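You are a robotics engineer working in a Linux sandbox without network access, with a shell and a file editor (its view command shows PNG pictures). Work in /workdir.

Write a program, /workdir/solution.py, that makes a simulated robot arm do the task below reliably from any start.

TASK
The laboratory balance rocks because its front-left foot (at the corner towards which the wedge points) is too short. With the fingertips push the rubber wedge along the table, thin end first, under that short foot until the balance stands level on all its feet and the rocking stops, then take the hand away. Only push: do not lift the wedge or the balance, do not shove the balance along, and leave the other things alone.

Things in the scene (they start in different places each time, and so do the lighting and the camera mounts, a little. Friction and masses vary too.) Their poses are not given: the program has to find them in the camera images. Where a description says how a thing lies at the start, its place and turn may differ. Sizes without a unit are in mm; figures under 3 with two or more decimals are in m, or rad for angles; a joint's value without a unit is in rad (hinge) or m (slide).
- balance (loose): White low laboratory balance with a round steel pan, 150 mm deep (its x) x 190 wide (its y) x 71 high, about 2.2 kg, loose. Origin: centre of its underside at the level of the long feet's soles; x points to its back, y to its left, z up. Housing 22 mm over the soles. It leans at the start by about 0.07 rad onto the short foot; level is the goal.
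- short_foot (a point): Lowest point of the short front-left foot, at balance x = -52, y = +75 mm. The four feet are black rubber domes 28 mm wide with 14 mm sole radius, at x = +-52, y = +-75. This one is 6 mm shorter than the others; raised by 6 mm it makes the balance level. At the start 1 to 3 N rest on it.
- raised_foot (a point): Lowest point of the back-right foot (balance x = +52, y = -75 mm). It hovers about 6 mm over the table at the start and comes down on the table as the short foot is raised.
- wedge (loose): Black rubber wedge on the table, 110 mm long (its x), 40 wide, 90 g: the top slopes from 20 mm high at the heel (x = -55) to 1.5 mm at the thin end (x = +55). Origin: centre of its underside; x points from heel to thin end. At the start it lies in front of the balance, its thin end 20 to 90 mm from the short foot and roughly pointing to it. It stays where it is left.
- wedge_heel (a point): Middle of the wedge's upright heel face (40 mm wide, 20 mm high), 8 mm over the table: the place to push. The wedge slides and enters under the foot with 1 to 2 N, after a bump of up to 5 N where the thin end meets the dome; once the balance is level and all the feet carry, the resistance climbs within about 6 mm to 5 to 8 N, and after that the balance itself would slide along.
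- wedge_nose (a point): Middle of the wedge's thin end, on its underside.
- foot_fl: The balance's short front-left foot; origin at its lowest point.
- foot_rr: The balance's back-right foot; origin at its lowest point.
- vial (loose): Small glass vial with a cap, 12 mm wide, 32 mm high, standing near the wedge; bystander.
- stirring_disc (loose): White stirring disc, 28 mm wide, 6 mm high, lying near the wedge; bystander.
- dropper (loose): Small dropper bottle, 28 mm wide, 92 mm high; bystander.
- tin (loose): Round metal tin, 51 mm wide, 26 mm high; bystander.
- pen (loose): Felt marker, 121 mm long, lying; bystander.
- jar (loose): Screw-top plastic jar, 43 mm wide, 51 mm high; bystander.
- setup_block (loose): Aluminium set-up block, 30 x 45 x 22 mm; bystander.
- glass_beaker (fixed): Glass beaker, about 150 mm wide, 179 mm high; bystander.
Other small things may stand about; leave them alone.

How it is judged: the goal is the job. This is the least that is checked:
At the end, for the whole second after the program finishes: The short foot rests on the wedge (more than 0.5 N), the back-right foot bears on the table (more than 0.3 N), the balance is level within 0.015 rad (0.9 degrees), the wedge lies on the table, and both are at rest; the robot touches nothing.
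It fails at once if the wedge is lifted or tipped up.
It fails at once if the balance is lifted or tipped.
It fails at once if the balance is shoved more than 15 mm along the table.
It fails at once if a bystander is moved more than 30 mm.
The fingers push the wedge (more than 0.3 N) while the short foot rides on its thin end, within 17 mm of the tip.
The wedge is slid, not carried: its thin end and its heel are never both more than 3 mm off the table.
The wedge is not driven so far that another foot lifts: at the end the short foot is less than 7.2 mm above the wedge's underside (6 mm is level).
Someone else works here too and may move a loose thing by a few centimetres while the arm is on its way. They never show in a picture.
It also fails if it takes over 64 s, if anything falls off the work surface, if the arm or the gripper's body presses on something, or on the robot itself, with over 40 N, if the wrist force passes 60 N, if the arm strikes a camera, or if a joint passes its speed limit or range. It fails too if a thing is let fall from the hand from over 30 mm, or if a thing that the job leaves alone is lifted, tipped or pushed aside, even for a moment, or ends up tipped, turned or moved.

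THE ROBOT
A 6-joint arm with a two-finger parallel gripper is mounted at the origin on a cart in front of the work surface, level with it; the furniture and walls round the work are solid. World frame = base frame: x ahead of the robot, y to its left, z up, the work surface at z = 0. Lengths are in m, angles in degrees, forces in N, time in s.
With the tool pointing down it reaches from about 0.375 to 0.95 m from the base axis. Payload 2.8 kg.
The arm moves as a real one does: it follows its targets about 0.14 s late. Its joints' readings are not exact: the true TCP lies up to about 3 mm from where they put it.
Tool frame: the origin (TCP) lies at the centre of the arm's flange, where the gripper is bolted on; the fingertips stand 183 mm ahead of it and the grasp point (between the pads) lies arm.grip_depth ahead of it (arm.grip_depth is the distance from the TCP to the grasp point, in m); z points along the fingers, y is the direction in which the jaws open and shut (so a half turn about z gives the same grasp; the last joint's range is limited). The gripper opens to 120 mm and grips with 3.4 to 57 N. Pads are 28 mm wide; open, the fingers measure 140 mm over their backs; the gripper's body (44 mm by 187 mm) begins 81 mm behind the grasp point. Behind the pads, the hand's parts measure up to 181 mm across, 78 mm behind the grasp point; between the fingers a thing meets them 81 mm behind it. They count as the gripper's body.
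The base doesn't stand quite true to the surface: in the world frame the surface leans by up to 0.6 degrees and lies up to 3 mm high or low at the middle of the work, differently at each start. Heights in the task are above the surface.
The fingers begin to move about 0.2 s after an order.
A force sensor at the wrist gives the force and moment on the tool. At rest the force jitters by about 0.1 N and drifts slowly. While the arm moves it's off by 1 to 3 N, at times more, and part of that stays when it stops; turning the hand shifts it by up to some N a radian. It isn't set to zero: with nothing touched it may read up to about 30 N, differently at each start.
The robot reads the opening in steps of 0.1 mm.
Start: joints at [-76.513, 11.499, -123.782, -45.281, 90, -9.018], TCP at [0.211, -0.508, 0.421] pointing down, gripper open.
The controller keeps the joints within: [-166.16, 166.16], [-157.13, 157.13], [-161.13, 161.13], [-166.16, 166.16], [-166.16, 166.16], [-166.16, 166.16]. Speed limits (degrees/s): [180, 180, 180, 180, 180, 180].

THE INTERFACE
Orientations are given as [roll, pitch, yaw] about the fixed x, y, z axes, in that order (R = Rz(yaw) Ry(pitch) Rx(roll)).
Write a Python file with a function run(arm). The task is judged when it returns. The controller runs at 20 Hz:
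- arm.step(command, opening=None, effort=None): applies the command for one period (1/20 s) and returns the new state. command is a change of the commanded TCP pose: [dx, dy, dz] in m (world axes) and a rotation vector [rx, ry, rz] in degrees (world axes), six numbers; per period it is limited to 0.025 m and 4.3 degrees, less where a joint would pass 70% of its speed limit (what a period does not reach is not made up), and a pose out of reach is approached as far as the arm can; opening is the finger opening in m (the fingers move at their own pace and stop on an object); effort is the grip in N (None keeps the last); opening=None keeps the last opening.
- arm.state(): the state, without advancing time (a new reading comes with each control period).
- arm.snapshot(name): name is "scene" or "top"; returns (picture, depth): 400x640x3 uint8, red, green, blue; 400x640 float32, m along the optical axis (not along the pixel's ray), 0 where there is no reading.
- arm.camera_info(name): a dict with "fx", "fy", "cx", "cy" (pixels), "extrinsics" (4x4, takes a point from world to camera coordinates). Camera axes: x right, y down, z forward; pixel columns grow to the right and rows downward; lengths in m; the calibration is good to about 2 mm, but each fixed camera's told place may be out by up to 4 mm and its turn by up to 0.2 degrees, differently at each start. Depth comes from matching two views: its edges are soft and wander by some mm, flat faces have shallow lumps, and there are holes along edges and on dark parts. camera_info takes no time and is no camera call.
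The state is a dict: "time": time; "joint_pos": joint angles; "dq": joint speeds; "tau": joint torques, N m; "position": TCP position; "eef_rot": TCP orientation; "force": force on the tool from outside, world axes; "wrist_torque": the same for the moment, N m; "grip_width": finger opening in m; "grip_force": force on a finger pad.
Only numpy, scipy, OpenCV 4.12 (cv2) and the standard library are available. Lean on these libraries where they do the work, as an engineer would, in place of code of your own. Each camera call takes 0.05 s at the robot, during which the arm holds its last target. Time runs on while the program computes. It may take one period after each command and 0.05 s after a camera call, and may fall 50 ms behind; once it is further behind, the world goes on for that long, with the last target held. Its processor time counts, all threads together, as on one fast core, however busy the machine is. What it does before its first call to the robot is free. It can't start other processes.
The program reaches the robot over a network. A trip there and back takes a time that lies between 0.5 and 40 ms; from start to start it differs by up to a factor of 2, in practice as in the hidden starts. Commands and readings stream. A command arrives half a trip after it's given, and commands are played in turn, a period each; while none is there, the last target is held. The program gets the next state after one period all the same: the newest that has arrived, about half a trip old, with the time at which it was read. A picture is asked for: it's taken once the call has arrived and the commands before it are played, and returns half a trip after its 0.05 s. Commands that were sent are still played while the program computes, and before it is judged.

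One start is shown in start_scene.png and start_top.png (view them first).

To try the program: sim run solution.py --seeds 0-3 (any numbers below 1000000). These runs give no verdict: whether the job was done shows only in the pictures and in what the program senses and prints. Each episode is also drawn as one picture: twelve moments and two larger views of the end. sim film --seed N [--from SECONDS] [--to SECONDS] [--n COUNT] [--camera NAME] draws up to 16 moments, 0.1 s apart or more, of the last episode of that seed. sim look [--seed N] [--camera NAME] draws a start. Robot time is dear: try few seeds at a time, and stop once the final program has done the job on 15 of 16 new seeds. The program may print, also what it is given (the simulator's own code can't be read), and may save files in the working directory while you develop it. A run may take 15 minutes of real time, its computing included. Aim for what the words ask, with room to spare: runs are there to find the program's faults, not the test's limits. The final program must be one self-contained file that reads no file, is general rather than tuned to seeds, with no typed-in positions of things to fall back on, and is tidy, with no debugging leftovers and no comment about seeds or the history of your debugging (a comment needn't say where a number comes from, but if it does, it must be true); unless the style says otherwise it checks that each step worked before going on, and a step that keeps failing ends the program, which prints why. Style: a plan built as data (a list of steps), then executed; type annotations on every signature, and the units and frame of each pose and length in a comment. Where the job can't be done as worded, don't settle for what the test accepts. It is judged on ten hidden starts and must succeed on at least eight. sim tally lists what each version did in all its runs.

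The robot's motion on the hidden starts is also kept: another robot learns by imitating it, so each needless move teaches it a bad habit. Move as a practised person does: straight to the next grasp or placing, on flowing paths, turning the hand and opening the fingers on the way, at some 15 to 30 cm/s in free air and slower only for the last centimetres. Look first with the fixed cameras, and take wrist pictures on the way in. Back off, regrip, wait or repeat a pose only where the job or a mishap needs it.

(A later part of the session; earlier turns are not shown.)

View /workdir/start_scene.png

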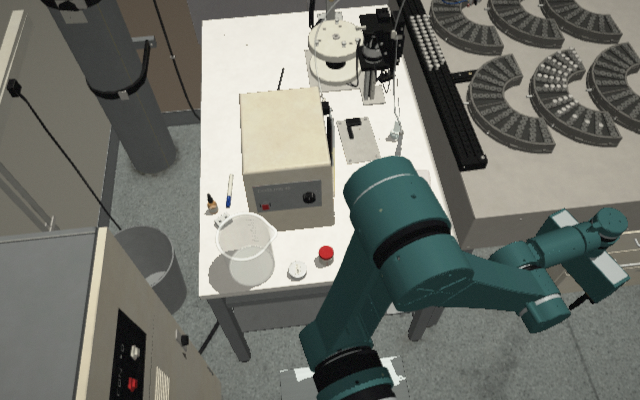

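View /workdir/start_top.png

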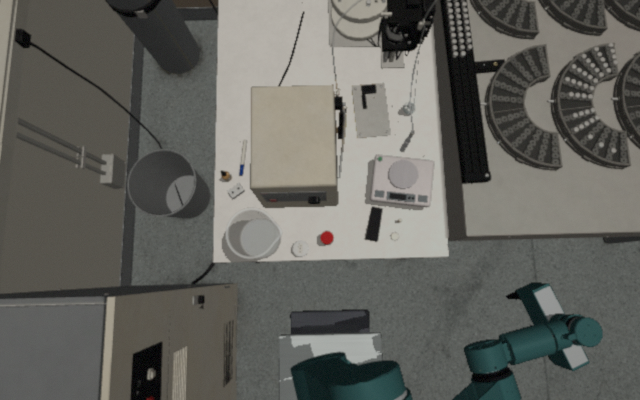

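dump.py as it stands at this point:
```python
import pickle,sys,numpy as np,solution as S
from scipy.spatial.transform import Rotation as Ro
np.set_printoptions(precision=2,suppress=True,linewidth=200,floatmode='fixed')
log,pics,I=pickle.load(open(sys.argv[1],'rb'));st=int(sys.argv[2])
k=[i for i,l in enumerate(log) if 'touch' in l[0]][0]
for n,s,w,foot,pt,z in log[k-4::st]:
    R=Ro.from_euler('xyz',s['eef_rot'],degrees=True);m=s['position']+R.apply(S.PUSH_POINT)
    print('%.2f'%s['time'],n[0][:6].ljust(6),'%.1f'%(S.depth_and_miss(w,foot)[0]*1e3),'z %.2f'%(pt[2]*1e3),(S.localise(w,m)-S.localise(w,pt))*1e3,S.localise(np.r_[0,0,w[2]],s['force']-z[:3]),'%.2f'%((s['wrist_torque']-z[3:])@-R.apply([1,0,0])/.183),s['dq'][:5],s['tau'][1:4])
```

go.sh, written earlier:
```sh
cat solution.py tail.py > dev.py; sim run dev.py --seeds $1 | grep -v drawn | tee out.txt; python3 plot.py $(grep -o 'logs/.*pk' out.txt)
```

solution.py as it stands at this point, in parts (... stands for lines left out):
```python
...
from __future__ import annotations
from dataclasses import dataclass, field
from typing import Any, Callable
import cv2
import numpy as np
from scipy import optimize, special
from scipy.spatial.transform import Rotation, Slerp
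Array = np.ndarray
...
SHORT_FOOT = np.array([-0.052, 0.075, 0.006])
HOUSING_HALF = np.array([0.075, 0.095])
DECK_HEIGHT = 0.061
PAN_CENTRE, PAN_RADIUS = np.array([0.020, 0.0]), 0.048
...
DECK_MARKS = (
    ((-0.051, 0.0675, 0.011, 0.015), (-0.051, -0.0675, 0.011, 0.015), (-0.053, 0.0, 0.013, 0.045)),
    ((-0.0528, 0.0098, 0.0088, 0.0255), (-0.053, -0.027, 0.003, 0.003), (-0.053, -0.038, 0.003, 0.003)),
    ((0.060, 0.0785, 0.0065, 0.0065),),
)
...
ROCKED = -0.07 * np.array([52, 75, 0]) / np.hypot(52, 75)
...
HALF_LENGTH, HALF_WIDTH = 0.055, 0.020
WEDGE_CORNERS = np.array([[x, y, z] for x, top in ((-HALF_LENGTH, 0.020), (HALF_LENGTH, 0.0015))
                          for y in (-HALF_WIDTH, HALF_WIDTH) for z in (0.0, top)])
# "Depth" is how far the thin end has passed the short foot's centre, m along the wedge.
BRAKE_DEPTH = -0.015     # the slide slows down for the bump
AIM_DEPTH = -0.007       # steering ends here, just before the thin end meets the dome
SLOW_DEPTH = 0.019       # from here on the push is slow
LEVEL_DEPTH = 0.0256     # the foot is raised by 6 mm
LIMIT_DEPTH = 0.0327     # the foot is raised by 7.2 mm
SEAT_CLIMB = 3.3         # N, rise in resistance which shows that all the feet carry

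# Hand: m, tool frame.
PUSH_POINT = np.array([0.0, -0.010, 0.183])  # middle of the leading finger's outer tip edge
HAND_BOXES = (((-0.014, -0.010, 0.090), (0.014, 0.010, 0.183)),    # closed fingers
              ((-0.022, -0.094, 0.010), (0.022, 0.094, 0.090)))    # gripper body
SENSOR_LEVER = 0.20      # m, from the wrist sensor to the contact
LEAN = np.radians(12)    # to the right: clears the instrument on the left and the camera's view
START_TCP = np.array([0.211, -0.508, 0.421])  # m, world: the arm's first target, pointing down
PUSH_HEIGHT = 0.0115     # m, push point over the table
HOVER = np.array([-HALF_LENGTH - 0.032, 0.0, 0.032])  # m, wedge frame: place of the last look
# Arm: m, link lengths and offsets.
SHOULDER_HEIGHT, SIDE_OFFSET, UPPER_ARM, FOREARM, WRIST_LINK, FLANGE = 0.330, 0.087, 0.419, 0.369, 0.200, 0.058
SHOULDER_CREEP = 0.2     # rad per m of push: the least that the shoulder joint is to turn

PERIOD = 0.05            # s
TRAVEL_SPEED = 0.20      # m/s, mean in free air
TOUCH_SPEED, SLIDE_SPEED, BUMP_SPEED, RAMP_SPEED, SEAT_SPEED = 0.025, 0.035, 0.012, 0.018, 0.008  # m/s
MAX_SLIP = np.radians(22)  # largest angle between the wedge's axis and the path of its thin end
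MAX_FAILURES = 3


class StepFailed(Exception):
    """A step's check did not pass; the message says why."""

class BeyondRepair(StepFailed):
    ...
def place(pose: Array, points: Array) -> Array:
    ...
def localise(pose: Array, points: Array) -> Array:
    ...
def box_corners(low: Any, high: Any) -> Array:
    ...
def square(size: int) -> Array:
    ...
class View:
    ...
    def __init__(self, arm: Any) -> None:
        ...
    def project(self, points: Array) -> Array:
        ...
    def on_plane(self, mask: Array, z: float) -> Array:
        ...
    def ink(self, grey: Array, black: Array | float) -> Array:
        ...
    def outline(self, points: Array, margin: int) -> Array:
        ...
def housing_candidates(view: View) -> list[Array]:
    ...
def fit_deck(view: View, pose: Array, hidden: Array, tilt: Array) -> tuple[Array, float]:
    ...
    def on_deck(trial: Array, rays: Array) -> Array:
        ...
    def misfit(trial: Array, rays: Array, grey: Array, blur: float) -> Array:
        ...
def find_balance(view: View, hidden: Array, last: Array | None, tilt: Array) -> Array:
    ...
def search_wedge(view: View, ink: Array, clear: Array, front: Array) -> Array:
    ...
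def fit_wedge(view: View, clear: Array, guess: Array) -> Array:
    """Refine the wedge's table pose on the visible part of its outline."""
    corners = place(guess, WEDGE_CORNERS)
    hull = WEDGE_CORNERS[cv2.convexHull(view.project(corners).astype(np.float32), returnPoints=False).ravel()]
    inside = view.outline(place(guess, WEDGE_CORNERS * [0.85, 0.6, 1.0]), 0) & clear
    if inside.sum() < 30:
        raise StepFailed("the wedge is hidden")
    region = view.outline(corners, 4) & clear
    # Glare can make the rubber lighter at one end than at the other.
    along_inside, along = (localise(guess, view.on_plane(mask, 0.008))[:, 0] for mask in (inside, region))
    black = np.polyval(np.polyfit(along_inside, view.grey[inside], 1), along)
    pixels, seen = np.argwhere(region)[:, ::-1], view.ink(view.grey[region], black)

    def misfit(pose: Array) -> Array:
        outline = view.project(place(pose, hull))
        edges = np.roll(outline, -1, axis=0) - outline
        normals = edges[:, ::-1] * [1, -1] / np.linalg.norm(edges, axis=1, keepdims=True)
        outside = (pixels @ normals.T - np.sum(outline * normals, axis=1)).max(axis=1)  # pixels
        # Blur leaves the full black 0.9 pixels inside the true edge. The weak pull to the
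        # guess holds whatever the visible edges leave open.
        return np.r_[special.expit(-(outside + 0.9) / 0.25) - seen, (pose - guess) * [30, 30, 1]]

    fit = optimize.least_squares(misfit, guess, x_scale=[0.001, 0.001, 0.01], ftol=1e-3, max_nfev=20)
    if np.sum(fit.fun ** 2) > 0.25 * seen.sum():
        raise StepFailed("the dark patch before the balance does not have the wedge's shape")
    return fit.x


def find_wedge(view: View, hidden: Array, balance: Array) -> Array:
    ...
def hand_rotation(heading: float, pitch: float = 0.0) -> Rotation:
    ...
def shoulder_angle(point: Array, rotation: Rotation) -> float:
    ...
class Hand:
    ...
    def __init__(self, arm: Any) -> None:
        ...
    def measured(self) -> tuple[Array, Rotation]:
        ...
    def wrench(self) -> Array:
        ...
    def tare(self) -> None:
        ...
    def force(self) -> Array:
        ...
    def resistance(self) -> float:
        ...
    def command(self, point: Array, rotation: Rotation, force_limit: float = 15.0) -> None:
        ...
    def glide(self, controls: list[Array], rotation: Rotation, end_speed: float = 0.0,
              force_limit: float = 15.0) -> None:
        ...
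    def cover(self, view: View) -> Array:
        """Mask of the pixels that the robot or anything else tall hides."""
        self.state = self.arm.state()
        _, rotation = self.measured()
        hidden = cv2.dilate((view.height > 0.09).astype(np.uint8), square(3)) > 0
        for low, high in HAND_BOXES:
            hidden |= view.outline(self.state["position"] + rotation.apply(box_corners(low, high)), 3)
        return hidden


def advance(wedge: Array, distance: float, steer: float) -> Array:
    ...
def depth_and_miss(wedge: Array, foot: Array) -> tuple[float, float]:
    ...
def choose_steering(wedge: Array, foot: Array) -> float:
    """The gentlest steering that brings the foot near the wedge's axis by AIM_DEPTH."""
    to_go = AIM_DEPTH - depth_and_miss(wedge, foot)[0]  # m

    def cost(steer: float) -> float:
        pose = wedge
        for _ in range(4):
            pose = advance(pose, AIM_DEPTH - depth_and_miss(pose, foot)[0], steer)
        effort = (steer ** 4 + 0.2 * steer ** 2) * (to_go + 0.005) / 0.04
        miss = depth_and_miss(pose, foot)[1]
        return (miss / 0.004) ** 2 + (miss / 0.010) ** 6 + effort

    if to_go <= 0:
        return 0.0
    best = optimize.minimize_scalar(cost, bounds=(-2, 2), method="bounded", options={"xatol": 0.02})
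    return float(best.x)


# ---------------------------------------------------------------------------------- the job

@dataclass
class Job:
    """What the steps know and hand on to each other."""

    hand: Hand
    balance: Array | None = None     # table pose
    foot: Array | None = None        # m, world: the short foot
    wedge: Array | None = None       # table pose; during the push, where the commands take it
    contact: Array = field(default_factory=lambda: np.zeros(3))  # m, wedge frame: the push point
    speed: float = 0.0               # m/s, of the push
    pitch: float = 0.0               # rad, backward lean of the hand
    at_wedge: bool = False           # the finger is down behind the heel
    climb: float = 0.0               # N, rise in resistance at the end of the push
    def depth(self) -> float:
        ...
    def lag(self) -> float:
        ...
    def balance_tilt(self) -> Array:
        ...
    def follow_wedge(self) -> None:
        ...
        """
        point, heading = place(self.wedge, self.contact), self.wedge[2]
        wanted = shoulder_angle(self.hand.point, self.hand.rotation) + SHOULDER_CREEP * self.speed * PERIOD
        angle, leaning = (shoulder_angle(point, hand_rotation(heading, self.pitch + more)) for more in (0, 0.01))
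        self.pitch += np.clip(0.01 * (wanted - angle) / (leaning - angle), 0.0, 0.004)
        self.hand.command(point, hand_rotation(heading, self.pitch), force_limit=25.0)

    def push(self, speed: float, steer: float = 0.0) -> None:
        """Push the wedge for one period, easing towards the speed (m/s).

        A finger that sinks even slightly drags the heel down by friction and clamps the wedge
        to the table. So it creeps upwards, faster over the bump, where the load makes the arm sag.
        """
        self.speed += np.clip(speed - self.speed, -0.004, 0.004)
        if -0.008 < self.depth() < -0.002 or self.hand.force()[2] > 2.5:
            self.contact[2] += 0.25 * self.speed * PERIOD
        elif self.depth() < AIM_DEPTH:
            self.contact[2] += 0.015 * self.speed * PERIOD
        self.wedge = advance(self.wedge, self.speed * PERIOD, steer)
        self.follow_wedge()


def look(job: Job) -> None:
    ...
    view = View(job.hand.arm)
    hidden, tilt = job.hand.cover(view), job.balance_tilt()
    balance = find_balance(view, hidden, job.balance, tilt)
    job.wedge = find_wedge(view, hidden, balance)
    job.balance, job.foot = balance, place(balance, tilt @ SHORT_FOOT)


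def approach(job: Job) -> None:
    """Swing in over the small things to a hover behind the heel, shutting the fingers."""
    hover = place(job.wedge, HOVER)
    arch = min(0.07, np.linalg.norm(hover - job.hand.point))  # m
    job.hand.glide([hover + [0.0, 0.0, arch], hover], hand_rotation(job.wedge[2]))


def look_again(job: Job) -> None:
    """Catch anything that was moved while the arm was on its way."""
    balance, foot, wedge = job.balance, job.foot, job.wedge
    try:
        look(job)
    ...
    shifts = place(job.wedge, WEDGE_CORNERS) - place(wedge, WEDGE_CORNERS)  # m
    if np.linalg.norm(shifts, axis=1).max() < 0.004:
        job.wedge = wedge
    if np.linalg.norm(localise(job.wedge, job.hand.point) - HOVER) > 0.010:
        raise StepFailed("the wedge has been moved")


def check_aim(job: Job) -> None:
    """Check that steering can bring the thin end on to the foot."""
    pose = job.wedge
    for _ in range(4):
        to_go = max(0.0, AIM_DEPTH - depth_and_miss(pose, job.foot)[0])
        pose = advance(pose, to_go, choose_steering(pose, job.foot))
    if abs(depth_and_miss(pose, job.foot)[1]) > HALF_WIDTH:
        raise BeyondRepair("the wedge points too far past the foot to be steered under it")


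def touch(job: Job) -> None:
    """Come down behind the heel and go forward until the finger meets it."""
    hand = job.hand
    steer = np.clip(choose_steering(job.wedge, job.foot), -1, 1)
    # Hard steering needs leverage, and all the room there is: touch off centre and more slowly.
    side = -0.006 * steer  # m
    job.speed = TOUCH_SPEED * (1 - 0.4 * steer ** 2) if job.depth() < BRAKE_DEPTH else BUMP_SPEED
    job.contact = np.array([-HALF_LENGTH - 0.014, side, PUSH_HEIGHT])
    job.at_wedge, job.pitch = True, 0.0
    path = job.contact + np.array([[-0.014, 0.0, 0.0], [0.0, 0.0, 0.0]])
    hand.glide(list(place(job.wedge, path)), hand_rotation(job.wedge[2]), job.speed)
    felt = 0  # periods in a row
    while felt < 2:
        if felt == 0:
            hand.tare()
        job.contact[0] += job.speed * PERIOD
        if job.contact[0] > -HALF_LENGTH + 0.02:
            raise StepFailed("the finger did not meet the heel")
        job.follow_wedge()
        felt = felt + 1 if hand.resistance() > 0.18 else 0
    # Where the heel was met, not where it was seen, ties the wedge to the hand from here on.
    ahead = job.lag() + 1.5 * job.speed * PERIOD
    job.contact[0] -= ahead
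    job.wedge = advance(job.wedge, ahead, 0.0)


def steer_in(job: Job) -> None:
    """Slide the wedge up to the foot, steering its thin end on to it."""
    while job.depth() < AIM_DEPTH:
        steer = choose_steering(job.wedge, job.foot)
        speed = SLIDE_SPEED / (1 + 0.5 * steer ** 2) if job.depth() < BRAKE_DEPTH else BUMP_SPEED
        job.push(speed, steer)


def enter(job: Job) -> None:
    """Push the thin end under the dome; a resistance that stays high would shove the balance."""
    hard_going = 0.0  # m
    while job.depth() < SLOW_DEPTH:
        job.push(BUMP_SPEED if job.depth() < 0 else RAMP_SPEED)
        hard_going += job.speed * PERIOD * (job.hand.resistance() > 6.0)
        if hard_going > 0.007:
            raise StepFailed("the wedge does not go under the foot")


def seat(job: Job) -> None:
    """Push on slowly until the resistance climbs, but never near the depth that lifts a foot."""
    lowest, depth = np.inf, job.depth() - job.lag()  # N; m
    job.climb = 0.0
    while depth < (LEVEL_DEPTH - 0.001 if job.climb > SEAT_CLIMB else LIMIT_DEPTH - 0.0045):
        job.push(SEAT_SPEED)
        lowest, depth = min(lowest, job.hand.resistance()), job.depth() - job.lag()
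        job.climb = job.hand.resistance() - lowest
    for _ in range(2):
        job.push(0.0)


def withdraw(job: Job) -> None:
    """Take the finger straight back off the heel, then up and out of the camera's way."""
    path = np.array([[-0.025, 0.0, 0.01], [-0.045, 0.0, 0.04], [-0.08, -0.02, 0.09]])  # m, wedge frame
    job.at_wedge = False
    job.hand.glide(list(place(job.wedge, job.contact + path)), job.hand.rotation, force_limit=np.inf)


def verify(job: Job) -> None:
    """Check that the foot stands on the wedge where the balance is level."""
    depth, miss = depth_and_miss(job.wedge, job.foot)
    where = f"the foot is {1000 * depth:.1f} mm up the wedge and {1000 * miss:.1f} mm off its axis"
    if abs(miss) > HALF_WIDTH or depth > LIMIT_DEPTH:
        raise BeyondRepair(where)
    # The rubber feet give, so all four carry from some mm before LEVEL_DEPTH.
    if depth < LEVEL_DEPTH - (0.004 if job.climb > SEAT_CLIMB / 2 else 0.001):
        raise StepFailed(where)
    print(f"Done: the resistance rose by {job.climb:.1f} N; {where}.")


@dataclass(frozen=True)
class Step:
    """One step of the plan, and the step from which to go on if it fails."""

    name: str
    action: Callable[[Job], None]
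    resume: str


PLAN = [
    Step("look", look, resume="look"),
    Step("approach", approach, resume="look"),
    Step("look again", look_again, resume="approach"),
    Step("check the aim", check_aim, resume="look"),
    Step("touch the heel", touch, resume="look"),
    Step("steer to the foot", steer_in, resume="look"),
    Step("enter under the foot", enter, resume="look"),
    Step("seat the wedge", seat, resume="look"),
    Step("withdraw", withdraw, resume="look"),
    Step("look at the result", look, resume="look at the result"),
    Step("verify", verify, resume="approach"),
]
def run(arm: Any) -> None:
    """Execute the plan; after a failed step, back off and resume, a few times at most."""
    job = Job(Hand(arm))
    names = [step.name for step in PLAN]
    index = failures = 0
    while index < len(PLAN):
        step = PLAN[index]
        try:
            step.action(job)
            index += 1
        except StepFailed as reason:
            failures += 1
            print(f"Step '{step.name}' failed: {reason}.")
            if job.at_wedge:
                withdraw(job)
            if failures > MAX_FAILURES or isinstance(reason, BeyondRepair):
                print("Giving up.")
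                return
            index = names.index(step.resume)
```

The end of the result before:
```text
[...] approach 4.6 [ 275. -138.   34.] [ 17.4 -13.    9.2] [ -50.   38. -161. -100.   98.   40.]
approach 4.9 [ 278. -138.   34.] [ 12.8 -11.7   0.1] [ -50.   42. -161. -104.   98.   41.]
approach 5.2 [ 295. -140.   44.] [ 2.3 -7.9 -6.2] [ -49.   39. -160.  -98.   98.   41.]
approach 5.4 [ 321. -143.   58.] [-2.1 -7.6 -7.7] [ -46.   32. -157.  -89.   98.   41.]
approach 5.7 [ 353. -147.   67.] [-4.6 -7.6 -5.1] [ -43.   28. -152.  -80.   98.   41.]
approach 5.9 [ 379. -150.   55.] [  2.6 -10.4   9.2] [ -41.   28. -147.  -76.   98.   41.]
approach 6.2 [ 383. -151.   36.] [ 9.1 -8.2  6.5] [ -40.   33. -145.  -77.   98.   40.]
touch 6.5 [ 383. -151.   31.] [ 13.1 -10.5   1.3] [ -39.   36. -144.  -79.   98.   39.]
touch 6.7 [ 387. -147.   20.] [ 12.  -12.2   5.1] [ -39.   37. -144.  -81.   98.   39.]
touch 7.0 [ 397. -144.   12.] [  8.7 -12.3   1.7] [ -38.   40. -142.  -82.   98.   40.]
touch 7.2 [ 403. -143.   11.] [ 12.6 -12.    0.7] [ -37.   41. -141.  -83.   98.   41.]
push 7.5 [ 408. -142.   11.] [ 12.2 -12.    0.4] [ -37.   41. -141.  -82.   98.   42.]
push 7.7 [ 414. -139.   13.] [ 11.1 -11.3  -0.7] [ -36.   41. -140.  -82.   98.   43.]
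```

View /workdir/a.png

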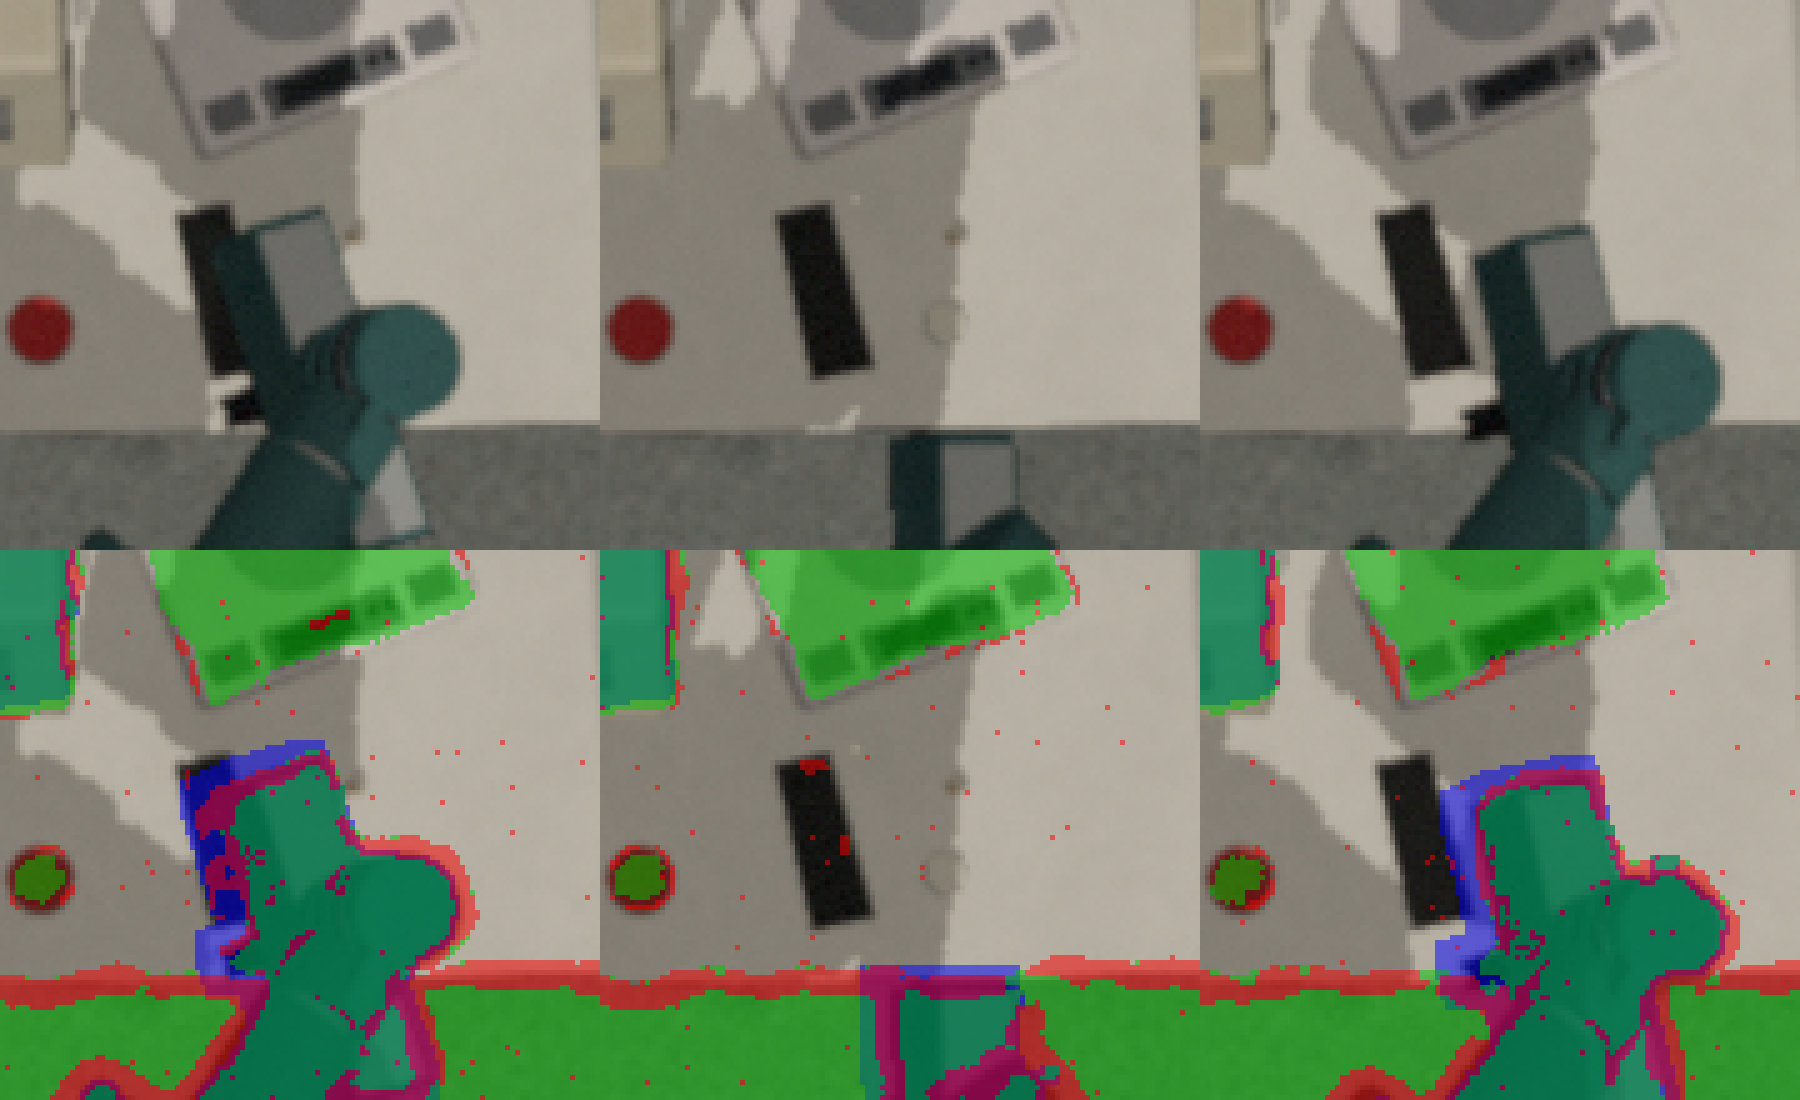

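```bash
cd /workdir; python3 - <<'E'
s=open('solution.py').read()
def rep(a,b):
    global s
    assert s.count(a)==1,a
    s=s.replace(a,b)
def between(a,b,new):
    global s
    i=s.index(a);j=s.index(b,i) if b else len(s)
    s=s[:i]+new+s[j:]
between('HOVER = ','\n# Arm:','''# Places of the push point, m, wedge frame; from both the camera sees the whole wedge.
HOVER = np.array([-0.090, -0.045, 0.045])
PARKED = np.array([-0.115, -0.050, 0.100])
''')
rep('''        hidden = cv2.dilate((view.height > 0.09).astype(np.uint8), square(3)) > 0
''','''        off_table = (np.abs(view.height) > 0.09).astype(np.uint8)
        fringe = np.isnan(view.height) & (cv2.dilate(off_table, square(13)) > 0)
        hidden = fringe | (cv2.dilate(off_table, square(3)) > 0)
''')
rep('"""Mask of the pixels that the robot or anything else tall hides."""','"""Mask of the pixels that show the robot, other tall things or the floor."""')
rep('''    if inside.sum() < 30:
        raise StepFailed("the wedge is hidden")''','''    if inside.sum() < 70:
        raise StepFailed("too little of the wedge is to be seen")''')
rep('''    at_wedge: bool = False           # the finger is down behind the heel
''','')
rep("    job.at_wedge, job.pitch = True, 0.0\n","    job.pitch = 0.0\n")
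between('def approach','def check_aim','''def approach(job: Job) -> None:
    """Swing in over the small things to just short of the heel, shutting the fingers."""
    hover = place(job.wedge, HOVER)
    job.hand.glide([hover + [0.0, 0.0, 0.07], hover], hand_rotation(job.wedge[2]))


''')
rep('''    path = job.contact + np.array([[-0.014, 0.0, 0.0], [0.0, 0.0, 0.0]])
''','''    path = job.contact + np.array([[-0.016, 0.0, 0.025], [-0.016, 0.0, 0.0], [0.0, 0.0, 0.0]])
''')
between('    path = np.array([[-0.025','\n\ndef verify','''    start = localise(job.wedge, job.hand.point)
    path = np.array([start + [-0.025, 0.0, 0.01], start + [-0.04, 0.0, 0.04], PARKED])  # m, wedge frame
    job.hand.glide(list(place(job.wedge, path)), job.hand.rotation, force_limit=np.inf)
''')
between('    """One step of the plan','\n\ndef run','''    """One step of the plan, and what to do if it fails."""

    name: str
    action: Callable[[Job], None]
    resume: str              # name of the step to go on from
    back_off: bool = False   # withdraw the hand first


PLAN = [
    Step("look", look, resume="look"),
    Step("approach", approach, resume="look"),
    Step("look again", look, resume="look again", back_off=True),  # things may have been moved
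    Step("check the aim", check_aim, resume="look again"),
    Step("touch the heel", touch, resume="look again", back_off=True),
    Step("steer to the foot", steer_in, resume="look again", back_off=True),
    Step("enter under the foot", enter, resume="look again", back_off=True),
    Step("seat the wedge", seat, resume="look again", back_off=True),
    Step("withdraw", withdraw, resume="withdraw"),
    Step("look at the result", look, resume="look at the result"),
    Step("verify", verify, resume="check the aim"),
]
''')
rep("if job.at_wedge:","if step.back_off:")
open('solution.py','w').write(s)
t=open('tail.py').read()+"PLAN[2]=Step('look again',look,'look again',True)\n";open('tail.py','w').write(t)
E
cp data/bad.pk logs/bad.pk; python3 marg.py | tail -16 | cut -c1-210; rm logs/bad.pk
cp tail.py tail0.py; cat >> tail.py <<'E'
def _fake(job):
    look(job)
    if job.hand.state['time']<1:
        job.wedge=job.wedge+[.02,.03,.08]; job.balance=job.balance+[-.02,-.02,.05]; job.foot=job.foot+[-.02,-.02,0]
PLAN[0]=Step('look',_fake,'look')
_n=[0]
def _seat(job):
    _n[0]+=1
    if _n[0]>1: seat(job)
PLAN[7]=Step('seat',_seat,'look again',True)
E
sh go.sh 111-112; cp tail0.py tail.py
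```

View /workdir/a.png

```text
logs/21799.pk [-51.3 -21. ] ex 0.95 black 0.14 res 0.01 n 348.49 | too little of the wedge is to be seen ex 0.98 black 0.36 | [-48.1 -18.8] ex 0.95 black 0.10 res 0.01 n 369.88 | 
logs/23646.pk [-30.5 -21.1] ex 0.97 black 0.13 res 0.01 n 339.51 | [-30.3 -20.9] ex 0.97 black 0.14 res 0.01 n 164.68 | [25.4 -9.1] ex 0.97 black 0.14 res 0.00 n 163.40 | 
logs/34199.pk [-39.5 -22.2] ex 0.98 black 0.17 res 0.01 n 338.73 | [-39.3 -21.7] ex 0.98 black 0.16 res 0.01 n 184.08 | [24.2 -4.1] ex 0.98 black 0.16 res 0.00 n 163.47 | 
logs/35372.pk [-62.    7.6] ex 0.98 black 0.21 res 0.01 n 345.47 | [-61.4   7.8] ex 0.98 black 0.28 res 0.01 n 180.79 | [23.9  1.4] ex 0.98 black 0.41 res 0.01 n 195.40 | 
logs/40676.pk [-70.2   6.3] ex 0.98 black 0.27 res 0.01 n 343.89 | [-70.3   8.5] ex 0.98 black 0.25 res 0.01 n 229.01 | [24.9  0.8] ex 0.98 black 0.27 res 0.00 n 182.35 | 
logs/41277.pk [-44.2  21.4] ex 0.95 black 0.32 res 0.01 n 352.98 | [-43.8  21.7] ex 0.95 black 0.31 res 0.02 n 206.54 | [23.7  6.8] ex 0.96 black 0.31 res 0.02 n 185.74 | 
logs/49387.pk [-36.8 -23.9] ex 0.98 black 0.16 res 0.03 n 360.04 | [-36.5 -21.7] ex 0.98 black 0.16 res 0.01 n 160.08 | [ 25.5 -13.4] ex 0.98 black 0.15 res 0.01 n 170.90 | 
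logs/49900.pk [-52.4  -2.5] ex 0.98 black 0.15 res 0.01 n 332.27 | [-52.2  -2.5] ex 0.98 black 0.10 res 0.01 n 225.45 | [25.2  2.2] ex 0.98 black 0.15 res 0.00 n 183.43 | 
logs/53619.pk [-63.9  16.4] ex 0.96 black 0.13 res 0.01 n 338.77 | [-63.3  17.8] ex 0.96 black 0.11 res 0.01 n 242.33 | [23.2  1.9] ex 0.96 black 0.13 res 0.02 n 202.59 | 
logs/54302.pk [-25.2 -13.1] ex 0.94 black 0.33 res 0.02 n 355.86 | [-25.2 -12.8] ex 0.94 black 0.30 res 0.01 n 218.29 | [24.6 -7.9] ex 0.93 black 0.31 res 0.04 n 207.41 | 
logs/55258.pk [-41.2   9.8] ex 0.98 black 0.17 res 0.01 n 328.53 | [-41.    9.8] ex 0.98 black 0.15 res 0.01 n 213.26 | [24.9  2.5] ex 0.98 black 0.16 res 0.00 n 173.29 | 
logs/57731.pk [-65.   20.8] ex 0.96 black 0.28 res 0.01 n 350.30 | [-64.4  21.8] ex 0.96 black 0.28 res 0.01 n 202.03 | [23.9  2.3] ex 0.96 black 0.29 res 0.02 n 182.32 | 
logs/62293.pk [-74.6  13.8] ex 0.97 black 0.16 res 0.01 n 333.90 | [-74.6  14.1] ex 0.97 black 0.11 res 0.01 n 229.16 | [24.5  0.4] ex 0.98 black 0.16 res 0.01 n 177.94 | 
logs/7449.pk [-43.9  20.2] ex 0.97 black 0.14 res 0.01 n 365.22 | [-42.8  20.4] ex 0.97 black 0.15 res 0.02 n 159.01 | [25.   2.4] ex 0.98 black 0.15 res 0.00 n 177.77 | 
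logs/9127.pk [-50.9  -2.1] ex 0.98 black 0.14 res 0.01 n 348.74 | [-51.8  -0.6] ex 0.98 black 0.07 res 0.01 n 220.04 | [24.2  3.2] ex 0.98 black 0.08 res 0.01 n 200.78 | 
logs/bad.pk [-51.3 -21. ] ex 0.95 black 0.14 res 0.01 n 348.49 | too little of the wedge is to be seen ex 0.98 black 0.36 | [-48.1 -18.8] ex 0.95 black 0.10 res 0.01 n 369.88 | 
seed 111: ran (25.37 s, 0.23 s of it while the program computed)
  peaks (forces smoothed over 0.04 s; joint_speed as a share of its limit): {'wrist_N': 32.03, 'joint_speed': 0.15}
  printed:
      look 0.07 [ 651.2 -187.8   19.5] [ 468.6 -134.6   11.3] [-51.3 -21. ]
      look 2.89 [ 649.2 -187.    19.3] [ 468.6 -134.5   11. ] [-49.8 -19.2]
      seated [19.1 -1.9] 0.0 1.3 [-54.1   4.5  14.5]
      look 10.14 [ 650.4 -187.5   19.2] [ 5.378e+02 -1.323e+02  2.000e-01] [16.3 -1.7]
    Step 'verify' failed: the foot is 16.3 mm up the wedge and -1.7 mm off its axis.
    Step 'seat' failed: the hand has run into something.
      look 14.82 [ 650.  -187.3   19.2] [ 538.3 -131.9   -0.7] [17.1 -1.3]
    Step 'seat' failed: the hand has run into something.
      look 19.44 [ 650.  -187.3   19.3] [ 538.5 -131.5   -1.4] [17.4 -1.2]
    Step 'seat' failed: the hand has run into something.
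    Giving up.
    logs/21799.pk
seed 112: ran (24.22 s, 0.21 s of it while the program computed)
  peaks (forces smoothed over 0.04 s; joint_speed as a share of its limit): {'wrist_N': 31.07, 'joint_speed': 0.24}
  printed:
      look 0.07 [ 635.8 -202.2  -16.5] [515.7 -99.6 -12.1] [-37.8   3.8]
      look 3.00 [ 635.8 -202.2  -16.5] [515.6 -99.8 -13.1] [-37.7   5.7]
      seated [19.8  0.5] 0.0 3.3 [-55.2  -2.1  13.4]
      look 9.00 [ 635.6 -202.1  -16.6] [ 570.4 -110.2   -9.6] [17.9  1.1]
    Step 'verify' failed: the foot is 17.9 mm up the wedge and 1.1 mm off its axis.
    Step 'seat' failed: the hand has run into something.
      look 13.62 [ 635.1 -201.5  -16.9] [ 570.4 -110.1   -9.9] [18.1  1.9]
    Step 'seat' failed: the hand has run into something.
      look 18.32 [ 635.  -201.5  -16.9] [ 570.4 -110.    -9.9] [18.1  1.7]
    Step 'seat' failed: the hand has run into something.
    Giving up.
    logs/25404.pk
2 run
```

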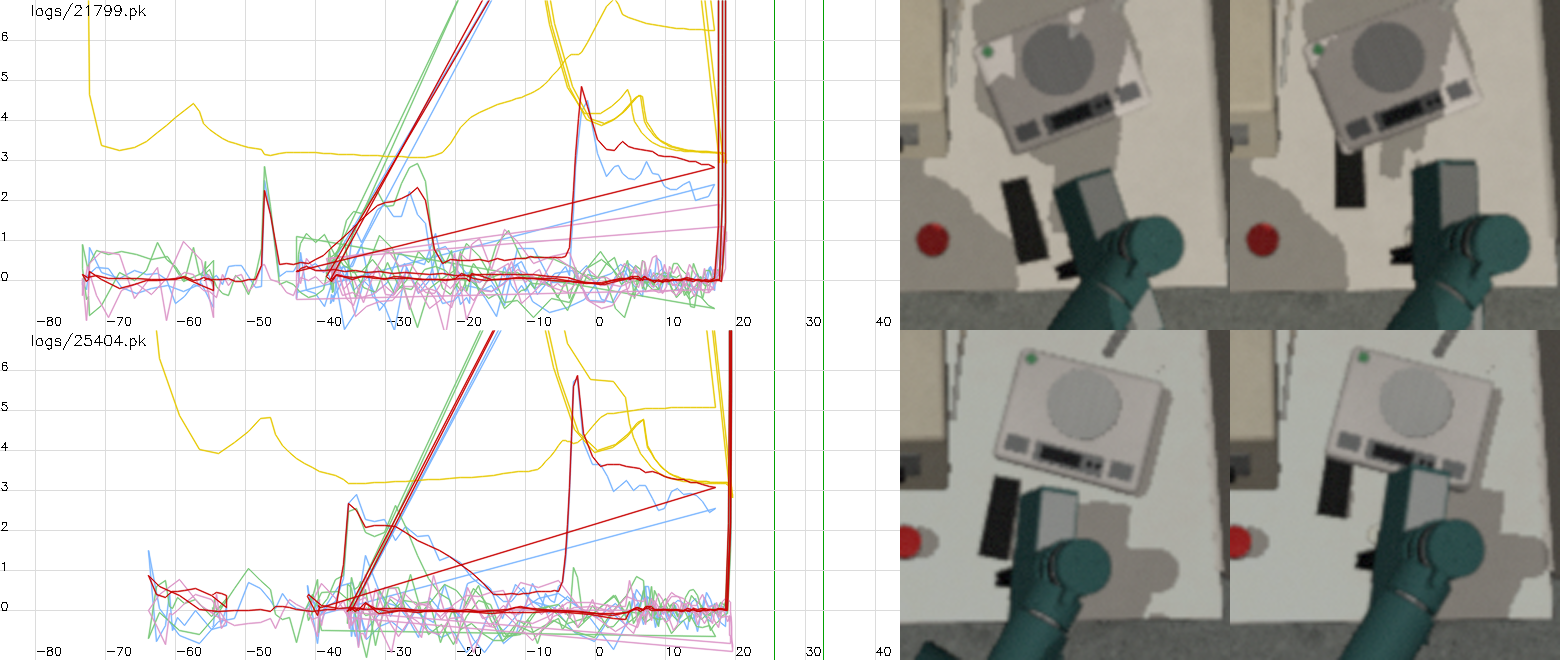

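```bash
cd /workdir; python3 - <<'E'
s=open('solution.py').read()
def rep(a,b):
    global s
    assert s.count(a)==1,a
    s=s.replace(a,b)
def between(a,b,new):
    global s
    i=s.index(a);j=s.index(b,i) if b else len(s)
    s=s[:i]+new+s[j:]
between('    def push(self','\n\ndef look','''    def push(self, speed: float, steer: float = 0.0, rise: float = 0.0) -> None:
        """Push the wedge for one period, easing towards the speed (m/s); rise is in m per m.

        A finger that sinks even slightly drags the heel down by friction and clamps the wedge
        to the table. If that happens, it waits and creeps upwards until the wedge is free.
        """
        if self.hand.force()[2] > 2.0:
            rise = BUMP_RISE
            if self.hand.resistance() > 4.5:
                speed = 0.0
                self.contact[2] += 0.002 * PERIOD
        self.speed += np.clip(speed - self.speed, -0.006, 0.004)
        self.contact[2] += rise * self.speed * PERIOD
        if self.contact[2] > PUSH_HEIGHT + 0.007:
            raise StepFailed("the wedge is stuck")
        self.wedge = advance(self.wedge, self.speed * PERIOD, steer)
        self.follow_wedge()
''')
rep("job.push(speed, steer)","job.push(speed, steer, SLIDE_RISE if job.depth() < AIM_DEPTH - 0.0015 else BUMP_RISE)")
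rep("MAX_SLIP = ","SLIDE_RISE, BUMP_RISE = 0.015, 0.25  # m per m of push: outruns the arm's sag as the load comes on\nMAX_SLIP = ")
between('    hard_going = 0.0','        if hard_going','''    bump_end = 0.003  # m, depth; brought forward once the bump is felt
    hard_going = 0.0  # m
    while job.depth() < SLOW_DEPTH:
        if job.depth() < bump_end:
            job.push(BUMP_SPEED, rise=BUMP_RISE)
        else:
            job.push(RAMP_SPEED)
        if job.hand.resistance() > 1.5:
            bump_end = np.clip(job.depth() + 0.001, -0.003, bump_end)
        if job.hand.resistance() > 6.0:
            hard_going += job.speed * PERIOD
''')
rep('SEAT_CLIMB = 3.3 ','SEAT_CLIMB = 3.7 ')
rep('''    while depth < (LEVEL_DEPTH - 0.001 if job.climb > SEAT_CLIMB else LIMIT_DEPTH - 0.0045):''','''    while depth < (LEVEL_DEPTH - 0.0005 if job.climb > SEAT_CLIMB else LIMIT_DEPTH - 0.004):''')
open('solution.py','w').write(s)
E
cat >> tail.py <<'E'
_n=[0]
def _seat(job):
    _n[0]+=1
    if _n[0]>1: seat(job)
PLAN[7]=Step('seat',_seat,'look again',True)
E
sh go.sh 111-112; cp tail0.py tail.py; python3 dump.py logs/25404.pk 2 | cut -c1-130 | tail -62 | head -50
```

View /workdir/a.png

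```text
seed 111: ran (17.19 s, 0.24 s of it while the program computed)
  peaks (forces smoothed over 0.04 s; joint_speed as a share of its limit): {'wrist_N': 16.29, 'joint_speed': 0.15}
  printed:
      look 0.07 [ 651.2 -187.8   19.5] [ 468.6 -134.6   11.3] [-51.3 -21. ]
      look 2.80 [ 650.7 -187.6   19.3] [ 468.6 -134.5   11.1] [-51.2 -20.2]
      seated [19.4 -1.9] 0.0 1.3 [-53.3   4.5  14.7]
      look 10.13 [ 650.6 -187.2   19.3] [ 5.402e+02 -1.324e+02  1.000e-01] [18.6 -1.3]
    Step 'verify' failed: the foot is 18.6 mm up the wedge and -1.3 mm off its axis.
      seated [28.5 -1.3] 4.2 0.4 [-54.7  -0.   12.5]
      look 15.82 [ 650.6 -187.5   19.2] [ 5.475e+02 -1.319e+02 -1.000e-01] [25.7 -1.9]
    Done: the resistance rose by 4.2 N; the foot is 25.7 mm up the wedge and -1.9 mm off its axis.
    logs/21799.pk
seed 112: ran (16.59 s, 0.08 s of it while the program computed)
  peaks (forces smoothed over 0.04 s; joint_speed as a share of its limit): {'wrist_N': 19.69, 'joint_speed': 0.24}
  printed:
      look 0.07 [ 635.8 -202.2  -16.5] [515.7 -99.6 -12.1] [-37.8   3.8]
      look 2.95 [ 635.8 -202.2  -16.6] [515.7 -99.6 -12.1] [-37.8   3.8]
      seated [19.9  0.3] 0.0 3.4 [-55.1  -1.4  14.8]
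      look 9.11 [ 635.6 -202.1  -16.7] [ 570.7 -108.3   -8.6] [17.8 -1.4]
    Step 'verify' failed: the foot is 17.8 mm up the wedge and -1.4 mm off its axis.
      seated [28.3 -1.4] 5.7 0.6 [-55.5  -0.   13.5]
      look 15.28 [ 635.2 -201.9  -17.1] [ 577.4 -109.2   -8.8] [24.3 -1. ]
    Done: the resistance rose by 5.7 N; the foot is 24.3 mm up the wedge and -1.0 mm off its axis.
    logs/25404.pk
2 run
8.98 glide  19.9 z 98.85 [ 3.08  4.64 -2.41] [ 0.29 -0.13 -0.23] 0.20 [ -6.47 -11.01  -1.36  12.50  -0.80] [-39.82  -1.41  -0.82]
9.16 glide  17.8 z 100.00 [0.74 0.82 0.20] [ 0.38 -0.08 -0.38] 0.13 [-1.62 -2.39 -0.23  3.51 -0.24] [-38.83  -1.30  -0.87]
9.26 glide  17.8 z 98.81 [-0.42 -0.54  1.33] [ 0.25  0.44 -0.74] 0.11 [ 0.17  0.42  0.12  0.52 -0.18] [-33.79  -0.28  -0.92]
9.36 glide  17.8 z 95.46 [-1.93 -3.19  4.66] [0.16 0.15 0.27] 0.11 [ 0.10  0.89  0.35 -1.08 -0.47] [ 0.64  5.04 -3.56]
9.46 glide  17.8 z 90.26 [-6.00 -4.77  5.30] [-0.28  0.37 -0.15] 0.36 [ 4.92 10.41 -1.00 -5.32 -0.10] [-0.63 15.90 -7.26]
9.56 glide  17.8 z 83.51 [-6.71 -5.58  6.53] [-0.46 -0.19 -0.37] 0.14 [  7.50  14.25   5.87 -10.07  -0.80] [-3.10 14.78 -6.91]
9.66 glide  17.8 z 75.51 [-5.61 -6.46  8.18] [ 0.22 -0.31  0.47] 0.12 [  8.81  16.94   6.06 -10.07  -0.92] [-4.07 13.65 -6.95]
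9.76 glide  17.8 z 66.56 [-5.28 -6.63  9.19] [0.97 0.03 0.07] 0.04 [  9.32  18.50   6.79 -10.59  -0.80] [-5.58 13.46 -6.90]
9.86 glide  17.8 z 56.98 [-5.40 -6.57  9.83] [ 0.87 -0.10 -0.51] 0.07 [  9.10  19.43   7.10 -10.17  -0.92] [-6.44 13.35 -6.97]
9.96 glide  17.8 z 47.10 [-5.46 -6.29 10.20] [ 0.27 -0.21 -0.88] -0.01 [ 8.89 20.00  8.12 -9.84 -0.97] [-7.76 13.01 -6.91]
10.06 glide  17.8 z 37.31 [-5.45 -5.68 10.16] [0.43 0.25 0.15] -0.02 [ 8.22 19.72  8.68 -8.94 -0.85] [-9.32 12.64 -6.89]
10.16 glide  17.8 z 28.06 [-5.50 -4.72  9.62] [ 0.81  0.95 -0.66] -0.04 [ 7.23 18.57  9.16 -7.40 -0.80] [-11.07  12.35  -6.88]
10.26 glide  17.8 z 19.98 [-5.83 -3.43  8.40] [-0.56 -0.15  0.08] -0.04 [ 5.93 16.63  9.52 -5.16 -0.77] [-13.50  12.26  -6.88]
10.36 glide  17.8 z 14.12 [-6.28 -2.01  6.38] [-0.50 -0.13 -0.25] -0.09 [ 4.50 12.86 10.23 -1.54 -0.58] [-16.56  12.13  -6.74]
10.46 glide  17.8 z 11.77 [-5.95 -0.94  3.48] [ 0.69  0.46 -1.16] -0.01 [ 3.13  7.44  9.79 -0.05 -0.45] [-19.73  11.74  -4.50]
10.56 follow 17.8 z 11.50 [-2.15 -1.03  2.75] [0.73 1.13 0.42] -0.31 [ 1.76  1.89  7.44  4.25 -0.01] [-17.79  10.30  -0.30]
10.66 follow 17.8 z 11.50 [-1.09 -0.71  1.60] [-0.32 -0.18 -0.12] -0.01 [ 0.88  0.54  3.09  4.49 -0.10] [-15.91  11.02  -0.92]
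10.76 follow 17.8 z 11.50 [-1.18 -0.50  1.08] [-0.71 -0.16  0.39] -0.02 [0.53 0.32 2.25 2.93 0.16] [-15.18  11.59  -0.82]
10.86 follow 17.8 z 11.50 [-1.35 -0.40  0.77] [-0.54 -0.01  0.07] 0.01 [ 0.47  0.26  2.08  2.32 -0.03] [-15.19  11.75  -0.79]
10.96 follow 17.8 z 11.50 [-1.50 -0.34  0.55] [ 0.06 -0.00  0.02] 0.01 [0.43 0.16 1.88 2.04 0.07] [-15.28  11.82  -0.81]
11.06 follow 17.8 z 11.50 [-1.61 -0.30  0.41] [0.13 0.43 0.02] -0.04 [ 0.41  0.18  1.88  1.94 -0.04] [-15.37  11.89  -0.81]
11.16 follow 17.8 z 11.50 [-1.68 -0.28  0.31] [-0.32  0.24 -0.14] 0.00 [ 0.44  0.15  1.96  1.73 -0.07] [-15.39  11.93  -0.81]
11.26 follow 17.8 z 11.50 [-1.73 -0.26  0.25] [ 0.16  0.12 -0.01] -0.00 [0.38 0.27 1.90 1.67 0.03] [-15.44  12.01  -0.79]
11.36 follow 17.8 z 11.50 [-1.76 -0.26  0.21] [-0.03  0.00  0.07] -0.01 [0.52 0.16 1.93 1.73 0.03] [-15.49  12.04  -0.80]
11.46 follow 17.8 z 11.50 [-1.78 -0.26  0.19] [-0.06 -0.23 -0.08] -0.02 [0.41 0.09 1.89 1.81 0.02] [-15.55  12.12  -0.80]
11.56 follow 17.8 z 11.50 [-1.79 -0.26  0.18] [-0.04 -0.31 -0.17] 0.02 [0.45 0.15 1.86 1.80 0.02] [-15.63  12.16  -0.81]
11.66 follow 17.8 z 11.50 [-1.80 -0.27  0.17] [ 0.07 -0.01  0.19] 0.01 [ 0.44  0.19  1.80  1.71 -0.01] [-15.63  12.19  -0.76]
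11.76 follow 17.8 z 11.50 [-1.81 -0.28  0.16] [ 0.12 -0.42  0.22] 0.01 [ 0.34  0.13  1.96  1.78 -0.07] [-15.71  12.24  -0.79]
11.86 follow 17.8 z 11.50 [-1.81 -0.29  0.16] [ 0.06 -0.13 -0.11] -0.05 [ 0.39  0.22  1.90  1.73 -0.08] [-15.77  12.31  -0.81]
11.96 follow 17.8 z 11.50 [-2.39 -0.29 -0.00] [-4.29 -0.20  4.55] 5.10 [ 0.34 -0.11  1.05  1.88 -0.51] [-15.01  13.87  -0.91]
12.06 follow 22.0 z 11.67 [-3.20 -0.29 -0.30] [-11.09  -0.45  12.29] 12.51 [ 0.26 -0.19  0.50  1.20 -0.34] [-13.66  16.02  -1.06]
12.16 follow 22.0 z 11.87 [-3.17 -0.29 -0.55] [-13.19  -0.34  14.44] 14.81 [ 0.10  0.01 -0.01 -0.02 -0.14] [-13.46  16.97  -1.20]
12.26 follow 22.0 z 12.07 [-3.16 -0.29 -0.74] [-13.15  -0.39  14.53] 14.84 [-0.04 -0.01 -0.02 -0.01  0.05] [-13.44  16.29  -1.95]
12.36 follow 22.0 z 12.27 [-3.16 -0.29 -0.95] [-13.27  -0.46  14.35] 14.82 [ 0.05 -0.03  0.06 -0.08 -0.04] [-13.46  15.11  -2.89]
12.46 follow 22.0 z 12.47 [-3.16 -0.28 -1.15] [-13.30  -0.41  14.55] 14.84 [ 0.02 -0.04  0.05 -0.13  0.01] [-13.49  13.77  -3.98]
12.56 follow 22.0 z 12.67 [-3.16 -0.29 -1.34] [-13.43  -0.39  14.41] 14.84 [-0.04 -0.01  0.05  0.00  0.05] [-13.50  12.37  -5.05]
12.66 follow 22.0 z 12.87 [-3.16 -0.29 -1.54] [-13.45  -0.32  14.55] 14.84 [ 0.03  0.03 -0.12 -0.14 -0.00] [-13.54  11.06  -6.11]
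12.76 follow 22.0 z 13.07 [-3.16 -0.28 -1.74] [-13.20  -0.49  14.41] 14.84 [ 0.00 -0.05 -0.02  0.04  0.00] [-13.60   9.61  -7.16]
12.86 follow 22.0 z 13.27 [-2.77 -0.27 -1.86] [-9.35 -0.19  9.20] 10.70 [ 0.16  0.53  1.09 -0.80  0.73] [-13.61   8.27  -7.21]
12.96 follow 22.2 z 13.47 [-2.15 -0.31 -1.88] [-3.23 -0.07  0.02] 3.43 [ 0.06  0.11 -0.16 -0.87 -0.16] [-13.60   6.68  -7.71]
13.06 follow 23.0 z 13.52 [-1.50 -0.24 -1.13] [-2.13 -0.18 -0.36] 2.63 [ 0.01  0.41  0.32 -2.61  1.08] [-17.08   5.78  -7.40]
13.16 follow 23.8 z 13.52 [-1.96 -0.14 -0.92] [-2.56 -0.05 -0.78] 2.96 [ 0.04  0.21  0.07 -0.26  0.62] [-17.05   7.57  -7.52]
13.26 follow 24.6 z 13.52 [-2.61  0.01 -0.83] [-2.46 -0.21 -0.56] 2.88 [ 0.02  0.11 -0.03  0.04  0.28] [-16.90  11.28  -7.47]
13.36 follow 25.4 z 13.52 [-3.38  0.09 -0.83] [-2.67 -0.32 -0.69] 3.01 [0.04 0.11 0.39 0.40 0.29] [-16.85  14.99  -6.85]
13.46 follow 26.2 z 13.52 [-2.74 -0.36 -0.39] [-3.86 -0.12 -0.53] 4.50 [-0.00 -0.01  1.43  0.31 -0.55] [-17.04  14.39  -5.85]
13.56 follow 27.0 z 13.52 [-2.54 -0.59 -0.26] [-5.16 -0.00 -0.79] 6.40 [ 0.80  0.11  1.25  0.20 -0.41] [-18.00  15.87  -4.51]
13.66 follow 27.8 z 13.52 [-2.45 -0.52 -0.13] [-7.05 -0.30 -0.74] 8.19 [ 0.30  0.30  0.87  0.22 -0.31] [-18.28  16.74  -3.20]
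13.76 follow 28.3 z 13.52 [-2.60 -0.53 -0.10] [-8.57 -0.01 -0.66] 9.52 [ 0.24  0.23  0.95  0.54 -0.14] [-18.74  17.51  -2.34]
13.86 glide  28.3 z 13.52 [-2.38 -0.46 -0.34] [-8.18 -0.09 -0.55] 9.79 [0.15 0.03 0.67 0.59 0.10] [-19.08  17.39  -2.84]
13.96 glide  28.3 z 14.22 [-0.67 -0.45 -1.05] [-8.53 -0.27 -0.63] 9.76 [-0.03  0.04  0.04  0.12 -0.01] [-25.26  13.70  -3.10]
```

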